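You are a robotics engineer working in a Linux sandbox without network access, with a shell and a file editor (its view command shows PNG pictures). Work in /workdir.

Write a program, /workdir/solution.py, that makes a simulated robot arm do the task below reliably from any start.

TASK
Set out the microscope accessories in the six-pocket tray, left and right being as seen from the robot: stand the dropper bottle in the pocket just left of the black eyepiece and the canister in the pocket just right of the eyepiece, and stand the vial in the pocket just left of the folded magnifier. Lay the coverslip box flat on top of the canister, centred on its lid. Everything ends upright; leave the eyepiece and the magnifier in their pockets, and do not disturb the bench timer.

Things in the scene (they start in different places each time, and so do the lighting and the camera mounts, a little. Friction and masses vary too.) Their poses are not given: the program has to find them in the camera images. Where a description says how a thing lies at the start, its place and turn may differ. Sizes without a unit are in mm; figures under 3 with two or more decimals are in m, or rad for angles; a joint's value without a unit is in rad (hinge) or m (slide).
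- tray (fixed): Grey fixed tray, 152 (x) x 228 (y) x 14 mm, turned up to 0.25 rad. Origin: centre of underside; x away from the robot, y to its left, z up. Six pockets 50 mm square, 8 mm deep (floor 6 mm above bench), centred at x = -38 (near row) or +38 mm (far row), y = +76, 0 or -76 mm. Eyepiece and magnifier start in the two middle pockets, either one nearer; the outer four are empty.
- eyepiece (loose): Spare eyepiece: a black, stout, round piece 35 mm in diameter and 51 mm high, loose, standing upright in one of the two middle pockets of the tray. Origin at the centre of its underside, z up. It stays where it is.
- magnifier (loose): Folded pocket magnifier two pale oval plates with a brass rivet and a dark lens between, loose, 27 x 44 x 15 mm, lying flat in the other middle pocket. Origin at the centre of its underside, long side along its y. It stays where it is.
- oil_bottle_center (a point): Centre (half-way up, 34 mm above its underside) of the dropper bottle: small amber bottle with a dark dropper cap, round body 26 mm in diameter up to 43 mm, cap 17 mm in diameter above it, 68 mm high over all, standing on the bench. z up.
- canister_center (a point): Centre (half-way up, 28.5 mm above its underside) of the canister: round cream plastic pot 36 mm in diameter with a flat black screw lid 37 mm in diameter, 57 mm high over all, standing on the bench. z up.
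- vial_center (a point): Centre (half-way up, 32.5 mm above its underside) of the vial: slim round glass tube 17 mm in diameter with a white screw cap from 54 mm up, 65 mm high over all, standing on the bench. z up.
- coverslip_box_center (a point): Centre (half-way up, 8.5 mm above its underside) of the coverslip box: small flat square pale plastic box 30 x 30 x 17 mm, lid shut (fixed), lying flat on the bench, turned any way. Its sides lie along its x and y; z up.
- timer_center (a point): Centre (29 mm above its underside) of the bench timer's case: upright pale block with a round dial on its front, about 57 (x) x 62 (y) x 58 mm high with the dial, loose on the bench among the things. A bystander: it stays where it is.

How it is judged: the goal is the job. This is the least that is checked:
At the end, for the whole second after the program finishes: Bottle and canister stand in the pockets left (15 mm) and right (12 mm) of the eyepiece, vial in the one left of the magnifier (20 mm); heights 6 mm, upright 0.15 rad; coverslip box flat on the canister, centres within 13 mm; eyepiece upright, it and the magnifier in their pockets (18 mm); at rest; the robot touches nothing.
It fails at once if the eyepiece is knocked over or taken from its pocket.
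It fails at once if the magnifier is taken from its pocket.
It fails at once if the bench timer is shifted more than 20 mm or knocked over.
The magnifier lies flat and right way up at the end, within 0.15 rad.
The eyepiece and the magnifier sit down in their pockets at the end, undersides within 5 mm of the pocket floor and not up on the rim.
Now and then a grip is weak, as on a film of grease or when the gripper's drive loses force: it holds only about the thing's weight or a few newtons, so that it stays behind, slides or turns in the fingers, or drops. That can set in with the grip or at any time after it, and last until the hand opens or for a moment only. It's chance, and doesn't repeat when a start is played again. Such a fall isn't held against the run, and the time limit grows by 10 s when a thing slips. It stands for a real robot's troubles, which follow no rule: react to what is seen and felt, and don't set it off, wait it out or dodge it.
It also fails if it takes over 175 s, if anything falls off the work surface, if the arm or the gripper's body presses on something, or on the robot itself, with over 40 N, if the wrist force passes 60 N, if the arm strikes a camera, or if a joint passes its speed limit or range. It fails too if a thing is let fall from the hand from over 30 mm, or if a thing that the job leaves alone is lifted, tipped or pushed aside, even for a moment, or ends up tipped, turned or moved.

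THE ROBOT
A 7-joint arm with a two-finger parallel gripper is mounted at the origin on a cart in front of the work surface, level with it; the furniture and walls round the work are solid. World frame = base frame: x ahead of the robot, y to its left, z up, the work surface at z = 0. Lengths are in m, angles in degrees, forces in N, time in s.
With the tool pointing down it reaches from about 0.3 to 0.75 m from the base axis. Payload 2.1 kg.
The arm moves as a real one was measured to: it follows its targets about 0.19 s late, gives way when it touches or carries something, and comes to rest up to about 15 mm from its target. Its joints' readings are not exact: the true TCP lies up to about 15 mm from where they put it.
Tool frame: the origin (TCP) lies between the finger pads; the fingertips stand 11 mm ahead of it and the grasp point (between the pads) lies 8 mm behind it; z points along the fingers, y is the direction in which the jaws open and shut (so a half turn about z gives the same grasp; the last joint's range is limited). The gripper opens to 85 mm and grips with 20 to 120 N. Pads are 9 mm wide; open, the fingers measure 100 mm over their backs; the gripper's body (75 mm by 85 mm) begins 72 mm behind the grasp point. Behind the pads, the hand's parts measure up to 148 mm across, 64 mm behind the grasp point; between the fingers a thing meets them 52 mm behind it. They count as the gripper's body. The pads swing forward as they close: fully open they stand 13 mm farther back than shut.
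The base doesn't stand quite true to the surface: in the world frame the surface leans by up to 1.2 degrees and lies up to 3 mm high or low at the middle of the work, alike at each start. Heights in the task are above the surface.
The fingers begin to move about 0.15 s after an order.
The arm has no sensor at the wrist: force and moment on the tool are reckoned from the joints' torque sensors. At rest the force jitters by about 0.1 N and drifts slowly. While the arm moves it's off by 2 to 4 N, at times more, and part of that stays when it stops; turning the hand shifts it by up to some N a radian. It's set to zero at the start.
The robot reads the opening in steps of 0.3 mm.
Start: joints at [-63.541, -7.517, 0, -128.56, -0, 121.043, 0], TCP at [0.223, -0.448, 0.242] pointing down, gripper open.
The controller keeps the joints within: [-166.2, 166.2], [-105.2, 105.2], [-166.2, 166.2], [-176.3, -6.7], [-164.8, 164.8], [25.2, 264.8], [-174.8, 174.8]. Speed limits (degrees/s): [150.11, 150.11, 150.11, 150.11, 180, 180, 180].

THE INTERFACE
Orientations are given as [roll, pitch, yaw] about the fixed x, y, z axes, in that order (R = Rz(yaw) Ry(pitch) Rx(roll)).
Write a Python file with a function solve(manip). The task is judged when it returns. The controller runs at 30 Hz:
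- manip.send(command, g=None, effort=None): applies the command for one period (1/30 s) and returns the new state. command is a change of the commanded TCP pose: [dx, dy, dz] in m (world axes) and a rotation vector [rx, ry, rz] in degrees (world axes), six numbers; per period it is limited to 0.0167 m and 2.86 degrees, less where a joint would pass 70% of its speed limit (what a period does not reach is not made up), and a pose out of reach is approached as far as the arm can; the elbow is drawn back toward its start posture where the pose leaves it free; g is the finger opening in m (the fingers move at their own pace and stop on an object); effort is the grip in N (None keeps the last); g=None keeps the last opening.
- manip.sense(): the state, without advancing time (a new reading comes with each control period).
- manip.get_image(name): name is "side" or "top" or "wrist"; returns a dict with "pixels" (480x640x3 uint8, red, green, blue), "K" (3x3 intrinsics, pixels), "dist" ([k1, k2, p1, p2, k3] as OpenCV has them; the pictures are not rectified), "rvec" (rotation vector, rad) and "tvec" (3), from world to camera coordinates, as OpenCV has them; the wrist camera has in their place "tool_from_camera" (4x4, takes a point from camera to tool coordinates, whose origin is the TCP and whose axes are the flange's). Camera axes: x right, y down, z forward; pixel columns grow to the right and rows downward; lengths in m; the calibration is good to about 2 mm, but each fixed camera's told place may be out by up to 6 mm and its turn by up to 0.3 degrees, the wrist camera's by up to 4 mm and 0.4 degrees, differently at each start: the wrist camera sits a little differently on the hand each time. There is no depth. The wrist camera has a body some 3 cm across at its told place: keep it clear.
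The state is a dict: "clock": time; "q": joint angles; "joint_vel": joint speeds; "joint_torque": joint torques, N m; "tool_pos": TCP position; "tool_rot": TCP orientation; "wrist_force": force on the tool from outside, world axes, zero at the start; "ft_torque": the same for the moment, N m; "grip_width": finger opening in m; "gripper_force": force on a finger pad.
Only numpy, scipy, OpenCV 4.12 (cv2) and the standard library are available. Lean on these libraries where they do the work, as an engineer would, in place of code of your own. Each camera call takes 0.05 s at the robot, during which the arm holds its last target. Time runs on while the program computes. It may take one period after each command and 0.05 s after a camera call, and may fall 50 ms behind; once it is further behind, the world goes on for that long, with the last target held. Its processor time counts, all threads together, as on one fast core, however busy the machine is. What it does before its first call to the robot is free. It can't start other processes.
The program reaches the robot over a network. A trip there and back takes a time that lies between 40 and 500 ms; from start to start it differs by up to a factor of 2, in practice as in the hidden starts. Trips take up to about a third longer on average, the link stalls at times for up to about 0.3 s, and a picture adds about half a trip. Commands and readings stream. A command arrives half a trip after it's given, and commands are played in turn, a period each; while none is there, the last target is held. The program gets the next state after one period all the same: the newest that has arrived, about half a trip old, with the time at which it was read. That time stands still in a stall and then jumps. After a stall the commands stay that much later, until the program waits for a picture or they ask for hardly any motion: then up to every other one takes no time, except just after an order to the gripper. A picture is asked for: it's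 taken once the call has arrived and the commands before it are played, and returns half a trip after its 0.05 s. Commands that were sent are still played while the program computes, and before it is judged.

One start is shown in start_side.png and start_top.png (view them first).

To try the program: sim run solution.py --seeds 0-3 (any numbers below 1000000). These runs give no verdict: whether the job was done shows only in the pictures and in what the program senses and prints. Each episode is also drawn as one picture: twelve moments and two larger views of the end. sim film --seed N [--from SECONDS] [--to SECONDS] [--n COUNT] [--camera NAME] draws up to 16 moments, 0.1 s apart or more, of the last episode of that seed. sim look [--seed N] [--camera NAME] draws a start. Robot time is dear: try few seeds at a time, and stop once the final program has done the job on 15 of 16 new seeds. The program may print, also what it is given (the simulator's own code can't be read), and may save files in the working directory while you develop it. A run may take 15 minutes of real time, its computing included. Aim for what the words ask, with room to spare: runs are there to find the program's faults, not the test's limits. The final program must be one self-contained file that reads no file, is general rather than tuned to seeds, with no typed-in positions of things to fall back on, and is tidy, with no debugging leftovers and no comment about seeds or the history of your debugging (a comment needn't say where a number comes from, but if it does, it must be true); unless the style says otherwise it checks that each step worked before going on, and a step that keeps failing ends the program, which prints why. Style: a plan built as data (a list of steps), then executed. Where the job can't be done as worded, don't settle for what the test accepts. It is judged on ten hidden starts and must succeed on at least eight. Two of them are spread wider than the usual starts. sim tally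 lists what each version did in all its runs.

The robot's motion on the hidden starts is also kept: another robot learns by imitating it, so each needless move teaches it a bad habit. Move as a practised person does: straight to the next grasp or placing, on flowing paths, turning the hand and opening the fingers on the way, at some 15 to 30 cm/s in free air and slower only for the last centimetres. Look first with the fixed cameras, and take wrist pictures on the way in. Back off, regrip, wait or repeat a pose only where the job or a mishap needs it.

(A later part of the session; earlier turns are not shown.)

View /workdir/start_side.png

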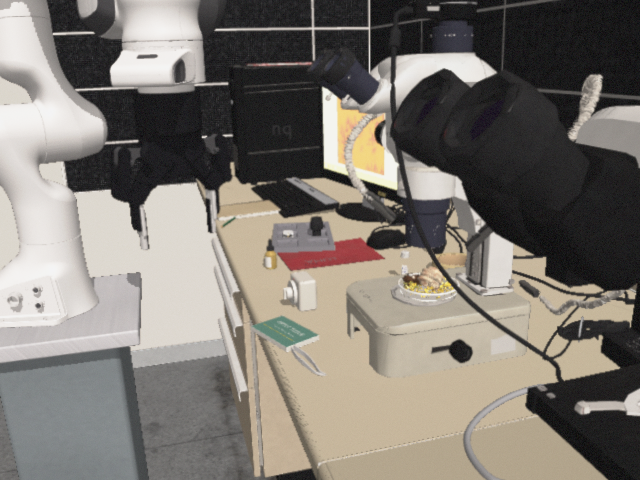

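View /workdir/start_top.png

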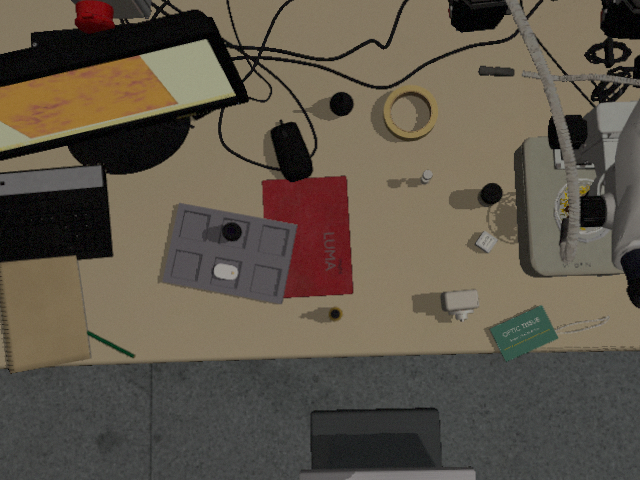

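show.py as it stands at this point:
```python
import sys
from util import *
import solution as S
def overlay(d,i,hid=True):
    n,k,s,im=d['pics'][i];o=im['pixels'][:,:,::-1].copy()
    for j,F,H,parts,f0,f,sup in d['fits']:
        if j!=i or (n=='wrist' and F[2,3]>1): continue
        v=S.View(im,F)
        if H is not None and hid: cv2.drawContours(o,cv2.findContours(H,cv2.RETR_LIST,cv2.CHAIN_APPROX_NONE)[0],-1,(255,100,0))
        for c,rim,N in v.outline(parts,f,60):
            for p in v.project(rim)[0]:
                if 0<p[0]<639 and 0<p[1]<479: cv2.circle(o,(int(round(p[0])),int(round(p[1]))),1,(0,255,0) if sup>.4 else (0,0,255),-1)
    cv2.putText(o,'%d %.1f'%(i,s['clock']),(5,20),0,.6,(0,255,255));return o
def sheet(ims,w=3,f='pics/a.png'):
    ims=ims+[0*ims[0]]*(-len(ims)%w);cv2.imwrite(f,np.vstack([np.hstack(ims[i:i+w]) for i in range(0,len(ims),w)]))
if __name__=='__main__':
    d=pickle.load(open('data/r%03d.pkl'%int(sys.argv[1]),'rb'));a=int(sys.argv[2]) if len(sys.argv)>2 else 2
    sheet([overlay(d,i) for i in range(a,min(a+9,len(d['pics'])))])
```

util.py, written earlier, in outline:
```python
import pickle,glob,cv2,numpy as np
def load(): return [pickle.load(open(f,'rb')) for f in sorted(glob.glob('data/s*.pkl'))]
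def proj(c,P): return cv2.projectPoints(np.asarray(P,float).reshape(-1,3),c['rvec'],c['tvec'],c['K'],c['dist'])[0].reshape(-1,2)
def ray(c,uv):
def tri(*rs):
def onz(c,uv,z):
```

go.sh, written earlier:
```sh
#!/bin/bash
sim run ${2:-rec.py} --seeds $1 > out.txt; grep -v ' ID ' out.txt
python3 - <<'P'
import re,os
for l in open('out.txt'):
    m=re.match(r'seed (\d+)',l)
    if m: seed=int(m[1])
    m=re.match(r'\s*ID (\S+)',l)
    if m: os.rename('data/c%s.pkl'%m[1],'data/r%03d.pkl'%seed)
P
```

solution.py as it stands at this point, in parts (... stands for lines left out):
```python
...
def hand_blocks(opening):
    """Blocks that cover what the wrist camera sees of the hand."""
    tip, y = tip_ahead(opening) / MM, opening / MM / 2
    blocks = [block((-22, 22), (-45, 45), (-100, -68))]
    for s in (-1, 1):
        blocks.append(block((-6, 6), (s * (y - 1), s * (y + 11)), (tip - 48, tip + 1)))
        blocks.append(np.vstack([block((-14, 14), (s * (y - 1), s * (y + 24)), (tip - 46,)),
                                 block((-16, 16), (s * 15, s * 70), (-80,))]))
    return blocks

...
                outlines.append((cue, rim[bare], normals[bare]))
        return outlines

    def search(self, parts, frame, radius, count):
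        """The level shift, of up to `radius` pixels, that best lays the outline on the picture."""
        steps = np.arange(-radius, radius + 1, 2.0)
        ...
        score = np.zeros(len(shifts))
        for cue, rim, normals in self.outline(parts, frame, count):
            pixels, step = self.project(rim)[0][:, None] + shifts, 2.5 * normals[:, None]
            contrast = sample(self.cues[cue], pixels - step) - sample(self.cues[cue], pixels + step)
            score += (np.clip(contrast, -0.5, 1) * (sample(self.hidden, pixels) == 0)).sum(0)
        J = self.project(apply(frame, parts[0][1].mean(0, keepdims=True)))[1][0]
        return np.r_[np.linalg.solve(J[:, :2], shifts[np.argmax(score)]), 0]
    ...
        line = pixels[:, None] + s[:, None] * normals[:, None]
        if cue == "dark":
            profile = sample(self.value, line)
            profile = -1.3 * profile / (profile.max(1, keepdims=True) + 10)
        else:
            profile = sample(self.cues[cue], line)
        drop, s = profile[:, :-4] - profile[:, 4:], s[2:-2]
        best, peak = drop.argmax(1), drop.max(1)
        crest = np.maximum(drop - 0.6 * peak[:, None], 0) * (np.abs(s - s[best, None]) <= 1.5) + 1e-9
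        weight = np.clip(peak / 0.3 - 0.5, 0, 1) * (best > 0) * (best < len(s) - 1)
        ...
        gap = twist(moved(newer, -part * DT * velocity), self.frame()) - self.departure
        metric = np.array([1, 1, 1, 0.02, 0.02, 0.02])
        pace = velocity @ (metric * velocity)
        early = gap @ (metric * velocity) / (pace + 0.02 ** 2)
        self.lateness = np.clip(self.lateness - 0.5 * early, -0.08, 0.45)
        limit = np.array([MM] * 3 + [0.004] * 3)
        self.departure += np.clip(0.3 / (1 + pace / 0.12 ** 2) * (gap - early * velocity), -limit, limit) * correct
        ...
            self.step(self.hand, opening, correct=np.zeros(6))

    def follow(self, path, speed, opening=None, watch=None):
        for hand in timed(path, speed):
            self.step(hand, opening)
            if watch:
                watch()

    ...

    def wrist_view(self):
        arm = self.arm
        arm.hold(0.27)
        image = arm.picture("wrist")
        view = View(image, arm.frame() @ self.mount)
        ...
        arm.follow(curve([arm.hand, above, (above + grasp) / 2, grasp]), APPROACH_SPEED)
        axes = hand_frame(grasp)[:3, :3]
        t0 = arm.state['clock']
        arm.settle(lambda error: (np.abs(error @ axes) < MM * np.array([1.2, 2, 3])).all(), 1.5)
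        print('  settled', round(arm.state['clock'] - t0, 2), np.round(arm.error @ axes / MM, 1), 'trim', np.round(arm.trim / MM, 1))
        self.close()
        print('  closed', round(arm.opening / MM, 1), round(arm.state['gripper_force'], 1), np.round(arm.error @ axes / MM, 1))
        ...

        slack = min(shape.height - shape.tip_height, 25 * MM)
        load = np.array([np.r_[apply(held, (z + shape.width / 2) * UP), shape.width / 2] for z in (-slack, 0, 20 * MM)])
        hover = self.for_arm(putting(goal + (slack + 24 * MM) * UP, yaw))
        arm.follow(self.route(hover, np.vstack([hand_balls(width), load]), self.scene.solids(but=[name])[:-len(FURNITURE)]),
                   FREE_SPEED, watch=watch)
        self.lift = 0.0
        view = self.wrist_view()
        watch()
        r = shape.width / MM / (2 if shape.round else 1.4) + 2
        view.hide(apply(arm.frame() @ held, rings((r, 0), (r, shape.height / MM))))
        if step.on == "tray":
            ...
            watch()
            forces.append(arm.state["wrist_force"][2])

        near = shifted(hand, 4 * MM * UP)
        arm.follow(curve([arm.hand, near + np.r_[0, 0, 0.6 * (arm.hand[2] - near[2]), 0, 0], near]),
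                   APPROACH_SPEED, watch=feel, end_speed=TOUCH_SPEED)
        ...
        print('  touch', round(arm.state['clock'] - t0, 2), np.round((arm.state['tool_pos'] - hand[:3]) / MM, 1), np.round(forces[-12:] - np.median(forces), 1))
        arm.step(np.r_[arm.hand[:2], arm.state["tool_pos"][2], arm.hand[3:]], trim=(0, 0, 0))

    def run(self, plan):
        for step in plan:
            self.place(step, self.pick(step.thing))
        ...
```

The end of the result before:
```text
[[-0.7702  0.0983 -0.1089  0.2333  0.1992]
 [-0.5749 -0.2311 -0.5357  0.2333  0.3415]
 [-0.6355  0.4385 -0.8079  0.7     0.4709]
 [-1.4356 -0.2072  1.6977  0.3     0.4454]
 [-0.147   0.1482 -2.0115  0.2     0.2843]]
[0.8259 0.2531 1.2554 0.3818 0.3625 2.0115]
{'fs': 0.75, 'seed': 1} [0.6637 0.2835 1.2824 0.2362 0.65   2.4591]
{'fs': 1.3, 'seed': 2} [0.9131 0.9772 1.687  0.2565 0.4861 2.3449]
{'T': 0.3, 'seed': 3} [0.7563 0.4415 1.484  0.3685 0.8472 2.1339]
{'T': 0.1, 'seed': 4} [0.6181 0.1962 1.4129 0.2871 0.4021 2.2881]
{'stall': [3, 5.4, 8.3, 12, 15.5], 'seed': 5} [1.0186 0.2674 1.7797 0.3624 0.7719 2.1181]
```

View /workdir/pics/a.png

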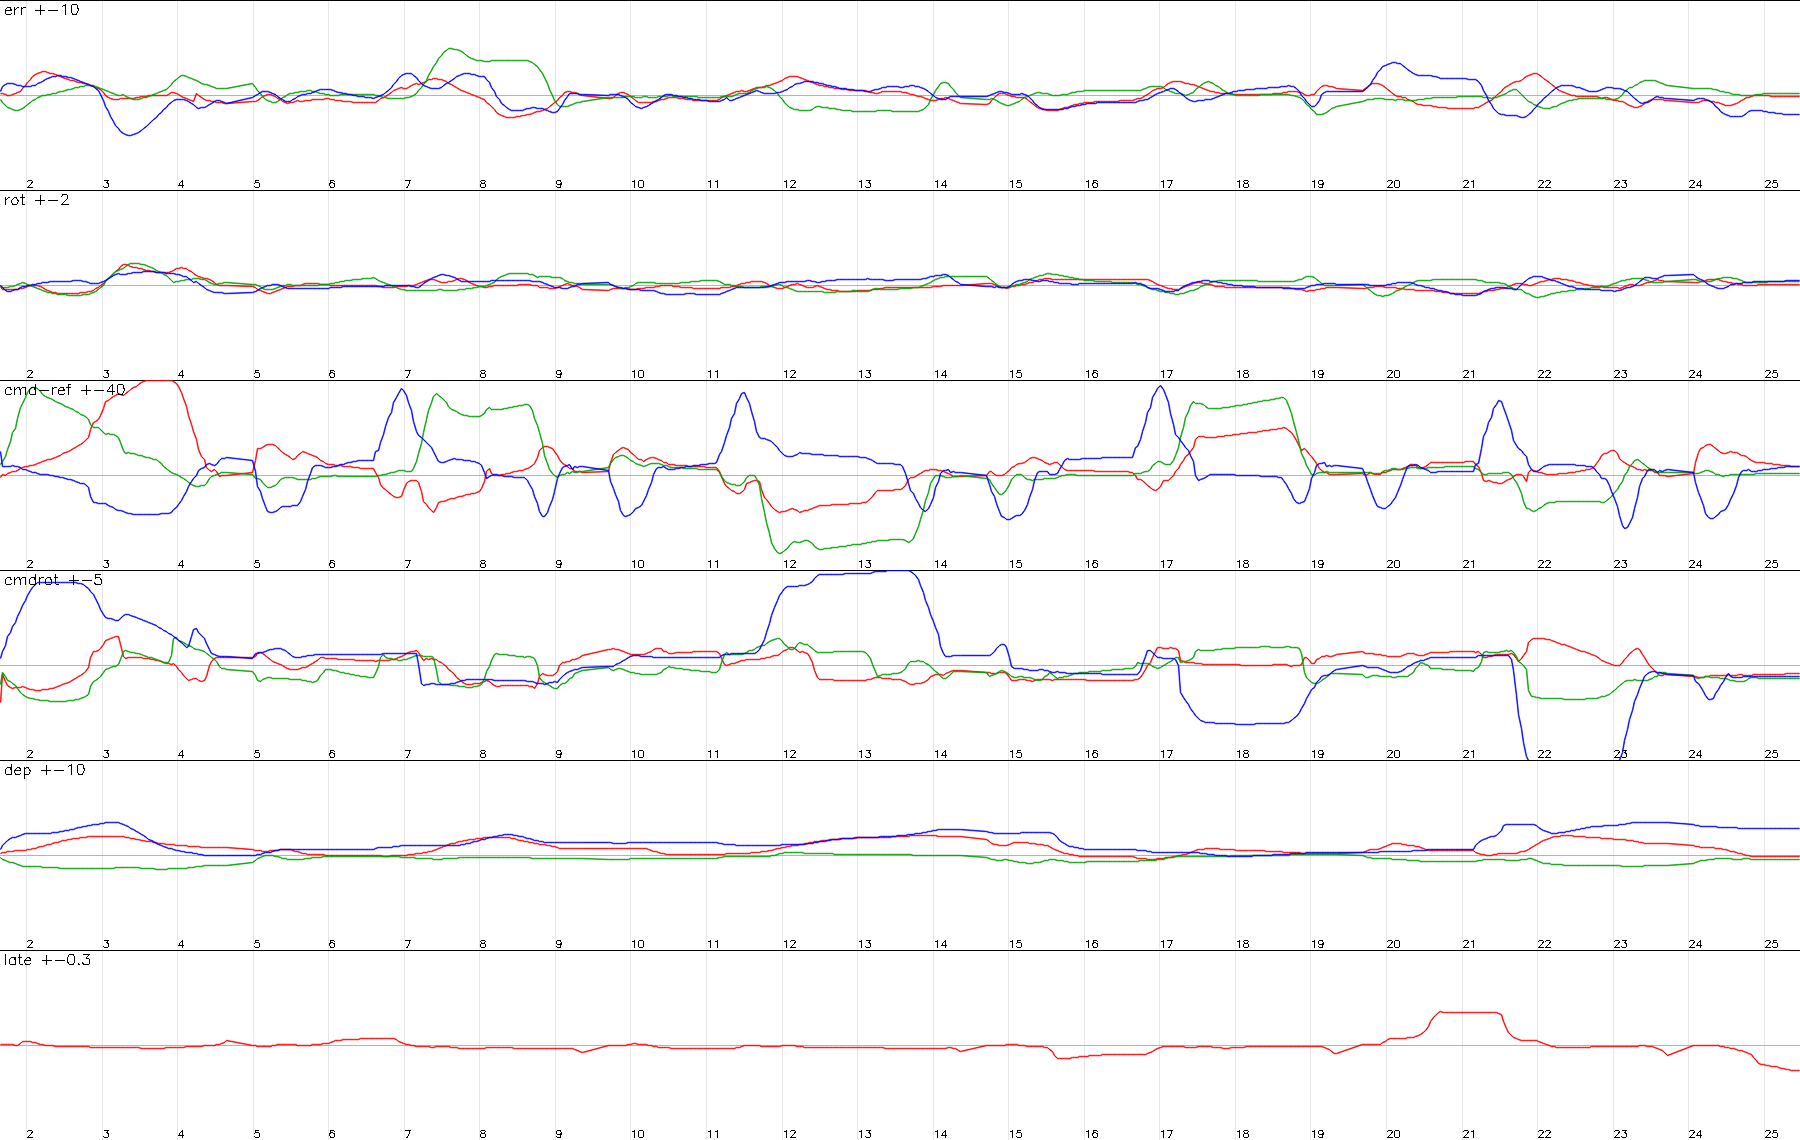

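```bash
cd /workdir; python3 - <<'E'
s=open('solution.py').read()
def rep(a,b):
    global s
    assert s.count(a)==1,(a,s.count(a));s=s.replace(a,b)
rep("(pace + 0.02 ** 2)","(pace + 0.04 ** 2)")
rep("np.clip(self.lateness - 0.5 * early, -0.08, 0.45)","np.clip(0.98 * self.lateness - 0.5 * early, -0.05, 0.45)")
rep('''        for hand in timed(path, speed):
            self.step(hand, opening)
''','''        """The fingers take up `opening` in the second half of the way, when they are well clear."""
        hands = timed(path, speed)
        for i, hand in enumerate(hands):
            self.step(hand, opening if 2 * i >= len(hands) - 1 else None)
''')
rep("[block((-22, 22), (-45, 45), (-100, -68))]","[block((-10, 22), (-45, 45), (-100, -78))]")
rep('''block((-14, 14), (s * (y - 1), s * (y + 24)), (tip - 46,)),
                                 block((-16, 16), (s * 15, s * 70), (-80,))''','''block((-9, 14), (s * (y + 1), s * (y + 24)), (tip - 46,)),
                                 block((-14, 16), (s * 15, s * 70), (-80,))''')
# polarity-free cue
rep('''            contrast = sample(self.cues[cue], pixels - step) - sample(self.cues[cue], pixels + step)
''','''            contrast = self.contrast(cue, pixels - step, pixels + step)
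''')
rep('''    def search(self''','''    def contrast(self, cue, inner, outer):
        """How much more of the cue there is at the inner pixels; the cue "any" takes a step either way."""
        if cue == "any":
            return 2.5 * np.abs(self.contrast("dark", inner, outer)) + np.abs(self.contrast("grey", inner, outer))
        return sample(self.cues[cue], inner) - sample(self.cues[cue], outer)

    def search(self''')
rep('''            profile = -1.3 * profile / (profile.max(1, keepdims=True) + 10)
        else:
            profile = sample(self.cues[cue], line)
        drop, s = profile[:, :-4] - profile[:, 4:], s[2:-2]
''','''            drop = 1.3 * (profile[:, 4:] - profile[:, :-4]) / (profile.max(1, keepdims=True) + 10)
        else:
            drop = self.contrast(cue, line[:, :-4], line[:, 4:])
        s = s[2:-2]
''')
rep("arm.hold(0.27)","arm.hold(0.3)")
rep("MM * np.array([1.2, 2, 3])","MM * np.array([1.5, 2, 2.5])")
rep("'trim', np.round(arm.trim / MM, 1)","'dep', np.round(arm.departure[:3] / MM, 1)")
rep('''        hover = self.for_arm(putting(goal + (slack + 24 * MM) * UP, yaw))
''','''        hover = putting(goal, yaw)
        stand_off = [0, 0, -slack - 24 * MM] if step.on == "tray" else [20 * MM, 0, -60 * MM]
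        hover = self.for_arm(shifted(hover, hand_rotation(hover) @ stand_off))
''')
rep('''        r = shape.width / MM /''','''        parts = [(cue if cue != "grey" else "any", points) for cue, points in shape.parts]
        fit = view.fit(parts, arm.frame() @ held, [2 * MM] * 3 + [0.01] * 3)
        print('  inhand', np.round((np.linalg.inv(arm.frame()) @ fit.frame - held)[:3, 3] / MM, 1), round(fit.support, 2))
        r = shape.width / MM /''')
a=s.index("        near = shifted(hand, 4 * MM * UP)");b=s.index("    def run(self")
s=s[:a]+'''        near = shifted(hand, 5 * MM * UP)
        for pose_ in timed(curve([arm.hand, shifted(near, 0.5 * (arm.hand[2] - near[2]) * UP), near]), APPROACH_SPEED):
            arm.step(pose_)
            feel()
        t0 = arm.state['clock']
        while arm.hand[2] > hand[2] - 16 * MM:
            arm.step(shifted(arm.hand, -TOUCH_SPEED * DT * UP), correct=(1, 1, 0, 0, 0, 0))
            feel()
            if sorted(forces[-4:])[-2] > np.median(forces) + 2.5:
                break
        else:
            raise Mishap("nothing was felt under the thing")
        print('  touch', round(arm.state['clock'] - t0, 2), np.round((arm.state['tool_pos'] - hand[:3]) / MM, 1), np.round(forces[-12:] - np.median(forces), 1))
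        arm.step(np.r_[arm.hand[:2], arm.state["tool_pos"][2], arm.hand[3:]], correct=np.zeros(6))

'''+s[b:]
open('solution.py','w').write(s)
E
./go.sh 1-4; python3 show.py 2
```

View /workdir/pics/a.png

```text
seed 1: ran (40.17 s, 0.52 s of it while the program computed)
  peaks (forces smoothed over 0.04 s; joint_speed as a share of its limit): {'wrist_N': 6.24, 'joint_speed': 0.32}
  printed:
      grasp bottle [ 0.587 -0.08   0.025] [-8.  0.] room 29
      sight bottle prior [0. 0. 0.] got [  9.  -16.7  -1.8] [0.4 0.3 1.2] 0.78 t 4.15
      settled 0.3 [-1.1 -0.8 -1.5] dep [ 0.2 -1.5  1.9]
      closed 24.7 29.4 [ 0.2  0.1 -0.1]
      inhand [-0.3  0.  -1.3] 0.75
      sight tray prior [  7.  -13.   -1.4] got [ 13.4 -10.4   1.7] [0.1 0.1 0.4] 0.99 t 9.05
      touch 0.77 [0.4 0.2 0.1] [-0.7 -0.3 -0.2 -0.4 -0.4 -0.3 -0.3 -0.3 -0.2 12.   0.4  5.1]
      grasp vial [0.613 0.006 0.035] [1. 0.] room 56
      sight vial prior [  9.8 -15.1  -0.9] got [  9.  -15.    0.6] [0.6 0.4 1.3] 0.78 t 13.51
      settled 0.33 [-1.  -0.1 -1.2] dep [0.4 0.3 1.8]
      closed 16.2 31.7 [-0.2  0.3 -0.6]
      inhand [-0.1  0.  -0.3] 1.0
      sight tray prior [ 13.  -10.6   1.5] got [13.2 -9.3  1.5] [0.2 0.3 2.4] 1.0 t 17.83
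      touch 0.8 [1.1 0.7 1. ] [-0.4 -0.1 -0.   0.   0.2  0.   0.1  0.   0.7  6.5  1.8  2.6]
      grasp canister [ 0.533 -0.172  0.032] [42.  7.] room 13
      sight canister prior [  8.1 -16.9  -1.5] got [  7.5 -17.5  -1.4] [0.3 0.3 0.7] 0.97 t 22.77
      settled 0.34 [ 0. -1. -2.] dep [0.8 0.3 1.6]
      closed 35.9 30.0 [ 0.4 -0.1 -1.5]
      inhand [ 0.5 -0.1 -0.1] 1.0
      sight tray prior [ 11.5 -12.2   0.8] got [ 12.8 -12.9  -0.4] [0.2 0.2 0.8] 0.98 t 27.2
      touch 0.62 [-0.4 -0.4  1.8] [-0.4 -0.6 -0.3 -0.1 -0.1 -0.  -0.   0.3  0.1  0.1  9.4  2.7]
      grasp box [0.447 0.007 0.015] [-36.   0.] room 25
      sight box prior [  9.8 -14.4  -0.5] got [  9.9 -13.9  -2.9] [0.2 0.2 0.9] 0.98 t 31.54
      settled 0.27 [-1.1  0.7 -1.8] dep [1.1 0.4 2. ]
      closed 28.8 29.8 [ 0.  -0.2  0.8]
      inhand [-0.4  0.2  0.7] 0.89
      sight canister prior [ 11.8 -12.4   0.4] got [ 14.4 -13.7   1.3] [0.2 0.2 1. ] 1.0 t 35.33
      touch 0.99 [ 1.  -0.1 -2. ] [-0.3 -0.4 -0.3 -0.1 -0.   0.8  0.3  1.2  1.6  2.3  2.6  2.9]
seed 2: ran (41.41 s, 0.65 s of it while the program computed)
  peaks (forces smoothed over 0.04 s; joint_speed as a share of its limit): {'wrist_N': 6.99, 'joint_speed': 0.52}
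  printed:
      grasp bottle [ 0.611 -0.083  0.025] [-8.  0.] room 30
      sight bottle prior [0. 0. 0.] got [-0.7 -9.6 -0.9] [0.5 0.3 1.4] 0.76 t 4.37
      settled 0.3 [-1.2 -0.4 -1.8] dep [ 0.  -1.5  1.7]
      closed 24.7 29.4 [ 0.1 -0.1 -0.3]
      inhand [ 0.2 -0.1 -0.6] 0.7
      sight tray prior [-0.5 -7.5 -0.7] got [ 3.7 -5.7  1.6] [0.1 0.2 0.4] 0.99 t 9.13
      touch 0.77 [0.5 0.3 0.7] [-0.6 -0.3 -0.3 -0.3 -0.4 -0.4 -0.3  1.9  0.6  0.3  2.6  3. ]
      grasp vial [ 0.496 -0.218  0.036] [-83. -21.] room 16
      sight vial prior [ -1.5 -10.1  -1.3] got [-0.6 -4.9 -0.6] [0.4 1.1 1.1] 0.87 t 14.68
      settled 0.3 [-0.3  1.  -1.3] dep [0.6 0.5 0.6]
      closed 15.9 31.7 [ 0.4  0.2 -0.1]
      inhand [1.8 0.  1.3] 0.93
      sight tray prior [ 3.9 -4.9  1.7] got [ 5.  -3.1  4.3] [0.1 0.2 0.5] 0.95 t 19.78
      touch 0.72 [0.1 0.  0.7] [-0.3 -0.2  0.1  0.3  0.1  0.   0.   0.3  7.4  0.8  1.3  4. ]
      grasp canister [ 0.608 -0.201  0.033] [-78. -21.] room 15
      sight canister prior [-1.3 -8.4 -1.4] got [-0.3 -5.5  0.5] [0.3 0.6 0.7] 0.77 t 24.79
      settled 0.3 [ 0.4  1.2 -0.8] dep [-0.2  0.3  1.3]
      closed 35.6 29.9 [ 0.3 -0.4 -0.2]
      inhand [-1.8 -0.2 -2.9] 0.76
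      sight tray prior [ 2.8 -5.   2. ] got [ 4.  -3.7  1.2] [0.2 0.4 0.3] 0.92 t 28.98
      touch 0.68 [-0.1  0.4  1. ] [-0.8 -0.9 -0.6 -0.3  0.1  0.1  0.1 -0.2 -0.2  7.9 -0.   5. ]
      grasp box [ 0.677 -0.008  0.015] [-40.   0.] room 83
      sight box prior [ 0.5 -7.9  0.1] got [  0.8 -10.1  -1.3] [0.2 0.2 0.9] 0.97 t 33.09
      settled 0.29 [-0.8  1.5 -1. ] dep [-0.1 -0.   1.5]
      closed 28.8 31.0 [ 1.2 -0.1 -1.4]
      inhand [-1.  -0.   1.8] 0.67
      sight canister prior [ 3.1 -4.8  1.7] got [ 5.3 -9.   1.6] [0.2 0.2 1.1] 0.88 t 37.04
      touch 0.61 [ 0.7 -0.5  0.6] [ 0.  -0.3 -0.3 -0.1 -0.2 -0.1  0.   0.1 -0.1  0.4  3.4  4.1]
seed 3: ran (40.26 s, 0.84 s of it while the program computed)
  peaks (forces smoothed over 0.04 s; joint_speed as a share of its limit): {'wrist_N': 5.38, 'joint_speed': 0.39}
  printed:
      grasp bottle [ 0.656 -0.09   0.025] [-8.  0.] room 23
      sight bottle prior [0. 0. 0.] got [ 4.  -4.1 -1.8] [0.4 0.2 1.1] 0.96 t 4.62
      settled 0.33 [-1.1  0.1 -1.4] dep [-0.1 -1.7  1.7]
      closed 24.7 29.4 [ 0.1 -0.1 -0.1]
      inhand [-0.6  0.  -1.9] 0.88
      sight tray prior [ 3.  -3.1 -1.4] got [9.9 0.3 2.5] [0.2 0.1 0.5] 0.99 t 9.67
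      touch 0.93 [ 0.4  0.4 -0.6] [ 0.5  0.2  0.3  0.2  0.2  0.2 12.7  0.5  2.2  2.4  3.1  2.6]
      grasp vial [ 0.441 -0.003  0.035] [-0.  0.] room 36
      sight vial prior [ 5.5 -2.7 -0.5] got [ 3.4 -0.3  2.1] [0.7 0.4 1.6] 0.75 t 14.61
      settled 0.31 [ 0.  -1.2 -0.3] dep [1.6 0.6 3.5]
      closed 15.9 32.3 [-0.3 -0.1  0.6]
      inhand [-0.1 -0.1  1.3] 0.86
      sight tray prior [9.  1.  3.1] got [10.   1.1  3.1] [0.3 0.3 2.2] 1.0 t 18.89
      touch 0.67 [ 0.7 -0.1  2.1] [-0.9 -0.4  0.   0.3  0.5  0.9  1.3  1.1  0.9  0.7  2.5  3. ]
      grasp canister [ 0.591 -0.127  0.032] [28.  0.] room 21
      sight canister prior [ 3.  -3.2 -0.8] got [ 2.7 -4.6 -0.1] [0.3 0.3 0.6] 1.0 t 23.7
      settled 0.32 [-0.8 -0.5 -1.2] dep [0.9 0.6 1.4]
      closed 35.9 30.0 [ 0.2  0.1 -0.6]
      inhand [ 0.5  0.  -0.3] 1.0
      sight tray prior [ 7.7 -1.   1.5] got [ 8.6 -0.8  1.2] [0.2 0.1 0.6] 1.0 t 27.86
      touch 0.72 [0.4 0.2 1.2] [-0.1  0.1  0.1  0.3  0.4  0.4  0.5  0.7  0.8 12.4  2.3  4.1]
      grasp box [0.637 0.012 0.015] [30.  0.] room 86
      sight box prior [ 5.3 -3.1 -0.2] got [ 5.8 -2.4 -1.1] [0.3 0.1 0.8] 1.0 t 31.62
      settled 0.31 [-1.4 -0.1 -1.9] dep [ 0.4 -0.2  1.6]
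      closed 28.8 30.6 [ 0.9  0.7 -1.3]
      inhand [ 0.6 -0.  -0.1] 0.73
      sight canister prior [ 7.9 -0.8  1.3] got [12.  -2.9  1.9] [0.2 0.1 1.1] 1.0 t 35.5
      touch 0.94 [ 0.7 -0.3 -2.2] [ 0.3  0.2  0.1  0.2  0.1 -0.1  0.3  2.3  0.6  0.3  5.5  4.9]
seed 4: ran (38.68 s, 0.67 s of it while the program computed)
  peaks (forces smoothed over 0.04 s; joint_speed as a share of its limit): {'wrist_N': 6.76, 'joint_speed': 0.38}
  printed:
      grasp bottle [ 0.561 -0.085  0.025] [-59.   0.] room 17
      sight bottle prior [0. 0. 0.] got [ 10.6 -10.5  -1.1] [0.3 0.4 1.2] 0.87 t 3.91
      settled 0.37 [-0.7  0.3 -0.9] dep [-0.1 -1.4  2.6]
      closed 24.7 29.4 [0.5 0.1 1.2]
      inhand [-1.4 -0.1 -1.2] 0.8
      sight tray prior [ 8.4 -8.3 -0.9] got [13.4 -6.   1.3] [0.1 0.1 0.4] 0.99 t 8.87
      touch 0.73 [0.7 0.3 1.1] [-0.3 -0.   0.1  0.1  0.  -0.   9.6  0.1  1.9  2.1  2.9  3.4]
      grasp vial [ 0.588 -0.027  0.035] [-3.  0.] room 60
      sight vial prior [10.9 -9.5 -0.6] got [ 11.4 -10.    0.1] [0.6 0.4 1.5] 0.77 t 13.35
      settled 0.27 [-0.9 -0.2 -1.6] dep [ 0.6 -0.7  1.7]
      closed 15.9 32.0 [-0.2 -0.2 -0.7]
      inhand [0.  0.2 0.8] 0.89
      sight tray prior [13.2 -5.9  1.3] got [13.9 -4.3  1.3] [0.4 0.4 2.4] 1.0 t 17.64
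      touch 0.63 [1.  0.  1.5] [-0.8 -0.7 -0.5 -0.3 -0.1 -0.1 -0.2 -0.1 -0.2  7.   0.8  5.9]
      grasp canister [ 0.493 -0.159  0.032] [32.  0.] room 16
      sight canister prior [ 10.4 -10.7  -1. ] got [ 10.  -14.7  -0.9] [0.3 0.3 0.6] 0.98 t 22.27
      settled 0.23 [-0.9 -1.2 -1.9] dep [1.1 0.2 1.1]
      closed 35.9 30.0 [ 0.4 -0.2 -0.6]
      inhand [ 0.5 -0.1  0.1] 1.0
      sight tray prior [12.4 -7.7  0.5] got [12.8 -5.4 -0.2] [0.2 0.1 0.4] 0.98 t 26.37
      touch 0.57 [ 0.3 -0.1  1.9] [-0.  -0.8  0.   0.3  0.8  1.1  1.4  1.5  1.6  1.6 11.4  3.9]
      grasp box [ 0.624 -0.122  0.015] [29.  0.] room 26
      sight box prior [ 10.4 -11.7  -0.8] got [ 12.1 -11.3  -2.7] [0.3 0.1 0.9] 1.0 t 30.19
      settled 0.23 [-1.  -0.7 -1.9] dep [0.5 0.7 1.5]
      closed 28.8 30.5 [ 0.8  0.6 -1.2]
      inhand [ 1.1  0.2 -0.1] 0.89
      sight canister prior [12.6 -7.2  0.3] got [16.2 -7.2  0.7] [0.2 0.1 1.2] 1.0 t 34.16
      touch 0.9 [ 1.1  0.5 -2.4] [-0.1 -0.3 -0.2 -0.4  3.   0.6  0.9  2.2  2.7  2.4  2.4  2.8]
seed 1 drawn, picture: /workdir/pics/film_25_1.png
seed 2 drawn, picture: /workdir/pics/film_25_2.png
seed 3 drawn, picture: /workdir/pics/film_25_3.png
seed 4 drawn, picture: /workdir/pics/film_25_4.png
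4 run
```

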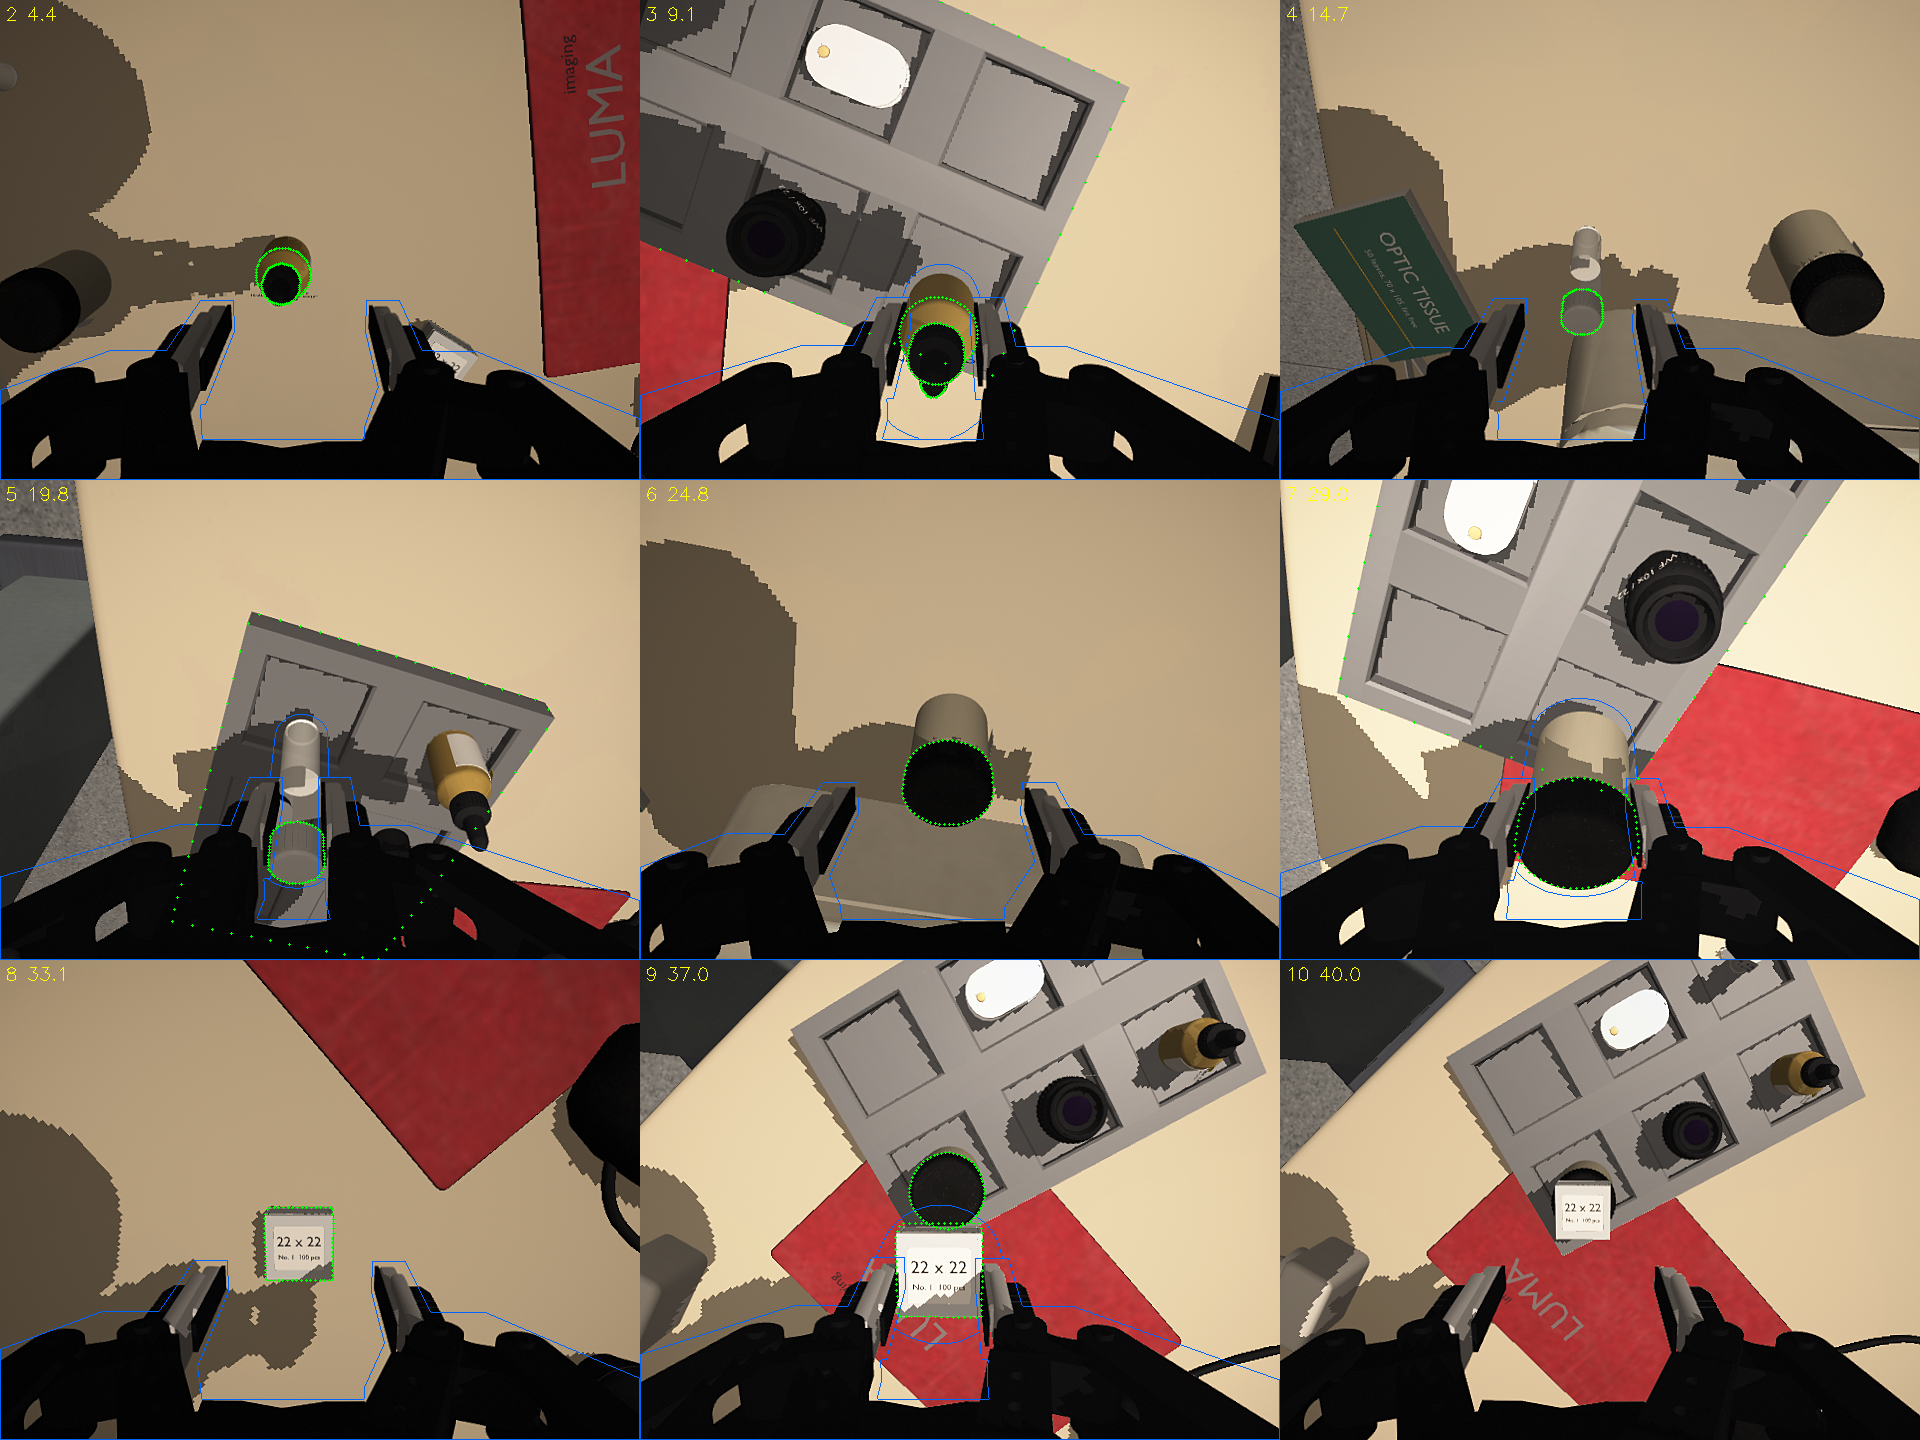

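View /workdir/pics/film_25_2.png

```bash
cd /workdir; cat > t3.py <<'E'
from util import *
import solution as S
R=[pickle.load(open('data/r%03d.pkl'%i,'rb')) for i in (1,2,3,4)]
def cases(name):
    ref=S.SHAPES[name].parts[0][1]
    for d in R:
        for j,F,H,parts,f0,f,sup in d['fits']:
            if H is not None and parts[0][1].shape==ref.shape and np.allclose(parts[0][1],ref):
                v=S.View(d['pics'][j][3],F);v.hidden=H;yield v,parts[0][0],f0,f
for name,opts in [('canister',[((18.5,z),(18.5,56),(r,57)) for z in (42,44,45,46,47,48) for r in (17.5,18.5)]),('vial',[((r,z),(r,64),(7.5,65)) for z in (54,55) for r in (8.3,8.5)])]:
    C=list(cases(name))
    for o in opts:
        r=[v.fit([(c,S.rings(*o))],f,[.005]*3+[.003]*3) for v,c,f0,f in C]
        print(name,o,np.round([x.support for x in r],2),np.round([(x.frame[2,3]-c[2][2,3])*1e3 for x,c in zip(r,C)],1))
E
python3 t3.py
```

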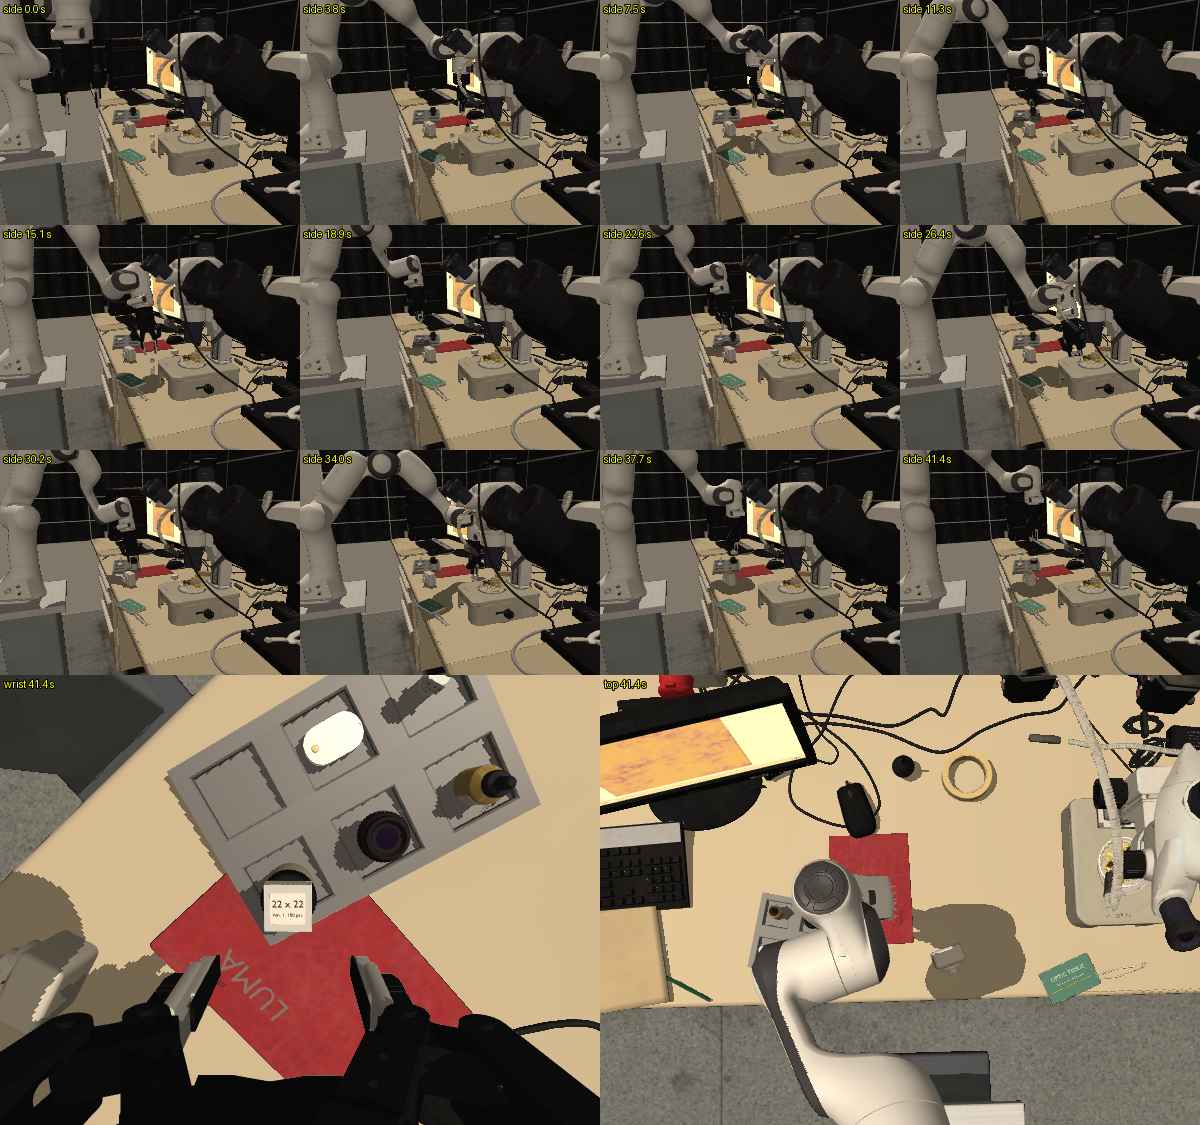

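```text
canister ((18.5, 42), (18.5, 56), (17.5, 57)) [0.95 0.97 0.98 0.98 0.92 0.88 1.   1.   1.   0.97 1.   1.  ] [-0.2 -1.7  0.8 -0.1 -1.7 -0.7 -1.4 -2.4  0.6 -1.8 -2.8  0.9]
canister ((18.5, 42), (18.5, 56), (18.5, 57)) [0.92 0.97 0.98 0.83 0.92 0.88 0.93 1.   1.   0.97 1.   1.  ] [-1.1 -3.2 -0.3 -2.8 -3.8 -1.6 -3.2 -4.3 -0.5 -3.5 -4.7  0.2]
canister ((18.5, 44), (18.5, 56), (17.5, 57)) [0.95 1.   1.   1.   0.84 0.88 1.   1.   1.   0.98 1.   1.  ] [-0.  -0.5  1.3  2.4  1.5 -0.5  0.1 -0.6  1.  -0.5 -1.   1. ]
canister ((18.5, 44), (18.5, 56), (18.5, 57)) [0.95 0.97 1.   1.   0.86 0.88 1.   1.   1.   0.98 1.   1.  ] [-1.2 -2.2  0.1  0.3 -0.6 -1.3 -1.6 -2.5  0.1 -2.2 -2.8  0.3]
canister ((18.5, 45), (18.5, 56), (17.5, 57)) [0.97 1.   1.   0.87 0.81 0.88 1.   1.   1.   0.98 1.   1.  ] [ 0.1  0.1  1.5  2.9  3.1 -0.3  0.8  0.2  1.2  0.1 -0.1  1. ]
canister ((18.5, 45), (18.5, 56), (18.5, 57)) [0.95 1.   1.   1.   0.86 0.88 1.   1.   1.   0.98 1.   1.  ] [-1.  -1.5  0.3  1.4  0.9 -1.3 -0.8 -1.6  0.2 -1.5 -2.   0.2]
canister ((18.5, 46), (18.5, 56), (17.5, 57)) [0.97 1.   1.   0.72 0.83 0.88 1.   0.97 1.   0.98 1.   1.  ] [ 0.3  0.7  1.7  3.6  4.6 -0.2  1.4  1.1  1.3  0.6  0.8  1.1]
canister ((18.5, 46), (18.5, 56), (18.5, 57)) [0.97 1.   1.   0.87 0.81 0.88 1.   1.   1.   0.98 1.   1.  ] [-0.8 -0.9  0.6  1.9  2.5 -1.2 -0.2 -0.7  0.3 -0.9 -1.1  0.2]
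canister ((18.5, 47), (18.5, 56), (17.5, 57)) [0.97 1.   1.   0.53 0.74 0.88 1.   0.97 1.   0.98 0.97 1.  ] [ 0.5  1.3  1.9  5.3  6.1 -0.2  1.9  1.9  1.4  1.   1.7  1.1]
canister ((18.5, 47), (18.5, 56), (18.5, 57)) [0.97 1.   1.   0.75 0.71 0.88 1.   0.97 1.   0.98 1.   1.  ] [-0.6 -0.3  0.8  2.9  4.  -1.1  0.4  0.1  0.4 -0.4 -0.2  0.3]
canister ((18.5, 48), (18.5, 56), (17.5, 57)) [0.97 1.   1.   0.62 0.5  0.88 1.   1.   1.   0.98 0.97 1.  ] [ 0.7  2.   2.   1.7 -0.6 -0.1  2.4  2.8  1.4  1.5  2.8  1.1]
canister ((18.5, 48), (18.5, 56), (18.5, 57)) [0.97 1.   1.   0.63 0.69 0.88 1.   0.97 1.   0.98 0.97 1.  ] [-0.5  0.3  0.9  1.1  5.4 -1.1  0.9  1.   0.4  0.1  0.7  0.3]
vial ((8.3, 54), (8.3, 64), (7.5, 65)) [0.78 1.   0.85 0.89 0.77 0.89 0.77 0.89] [ 6.4  2.8  3.  -0.6  6.9  0.4  4.9  1.5]
vial ((8.5, 54), (8.5, 64), (7.5, 65)) [0.78 1.   0.87 0.89 0.77 0.97 0.77 0.89] [ 3.   0.4  0.9 -1.4  3.6 -2.1  1.9 -1. ]
vial ((8.3, 55), (8.3, 64), (7.5, 65)) [0.77 1.   0.87 0.89 0.77 0.93 0.77 0.89] [7.  5.1 6.1 2.5 7.7 2.5 6.  3.7]
vial ((8.5, 55), (8.5, 64), (7.5, 65)) [0.77 1.   0.87 0.89 0.77 0.86 0.77 0.89] [3.6 2.7 3.8 1.7 4.3 0.1 2.8 1.2]
```

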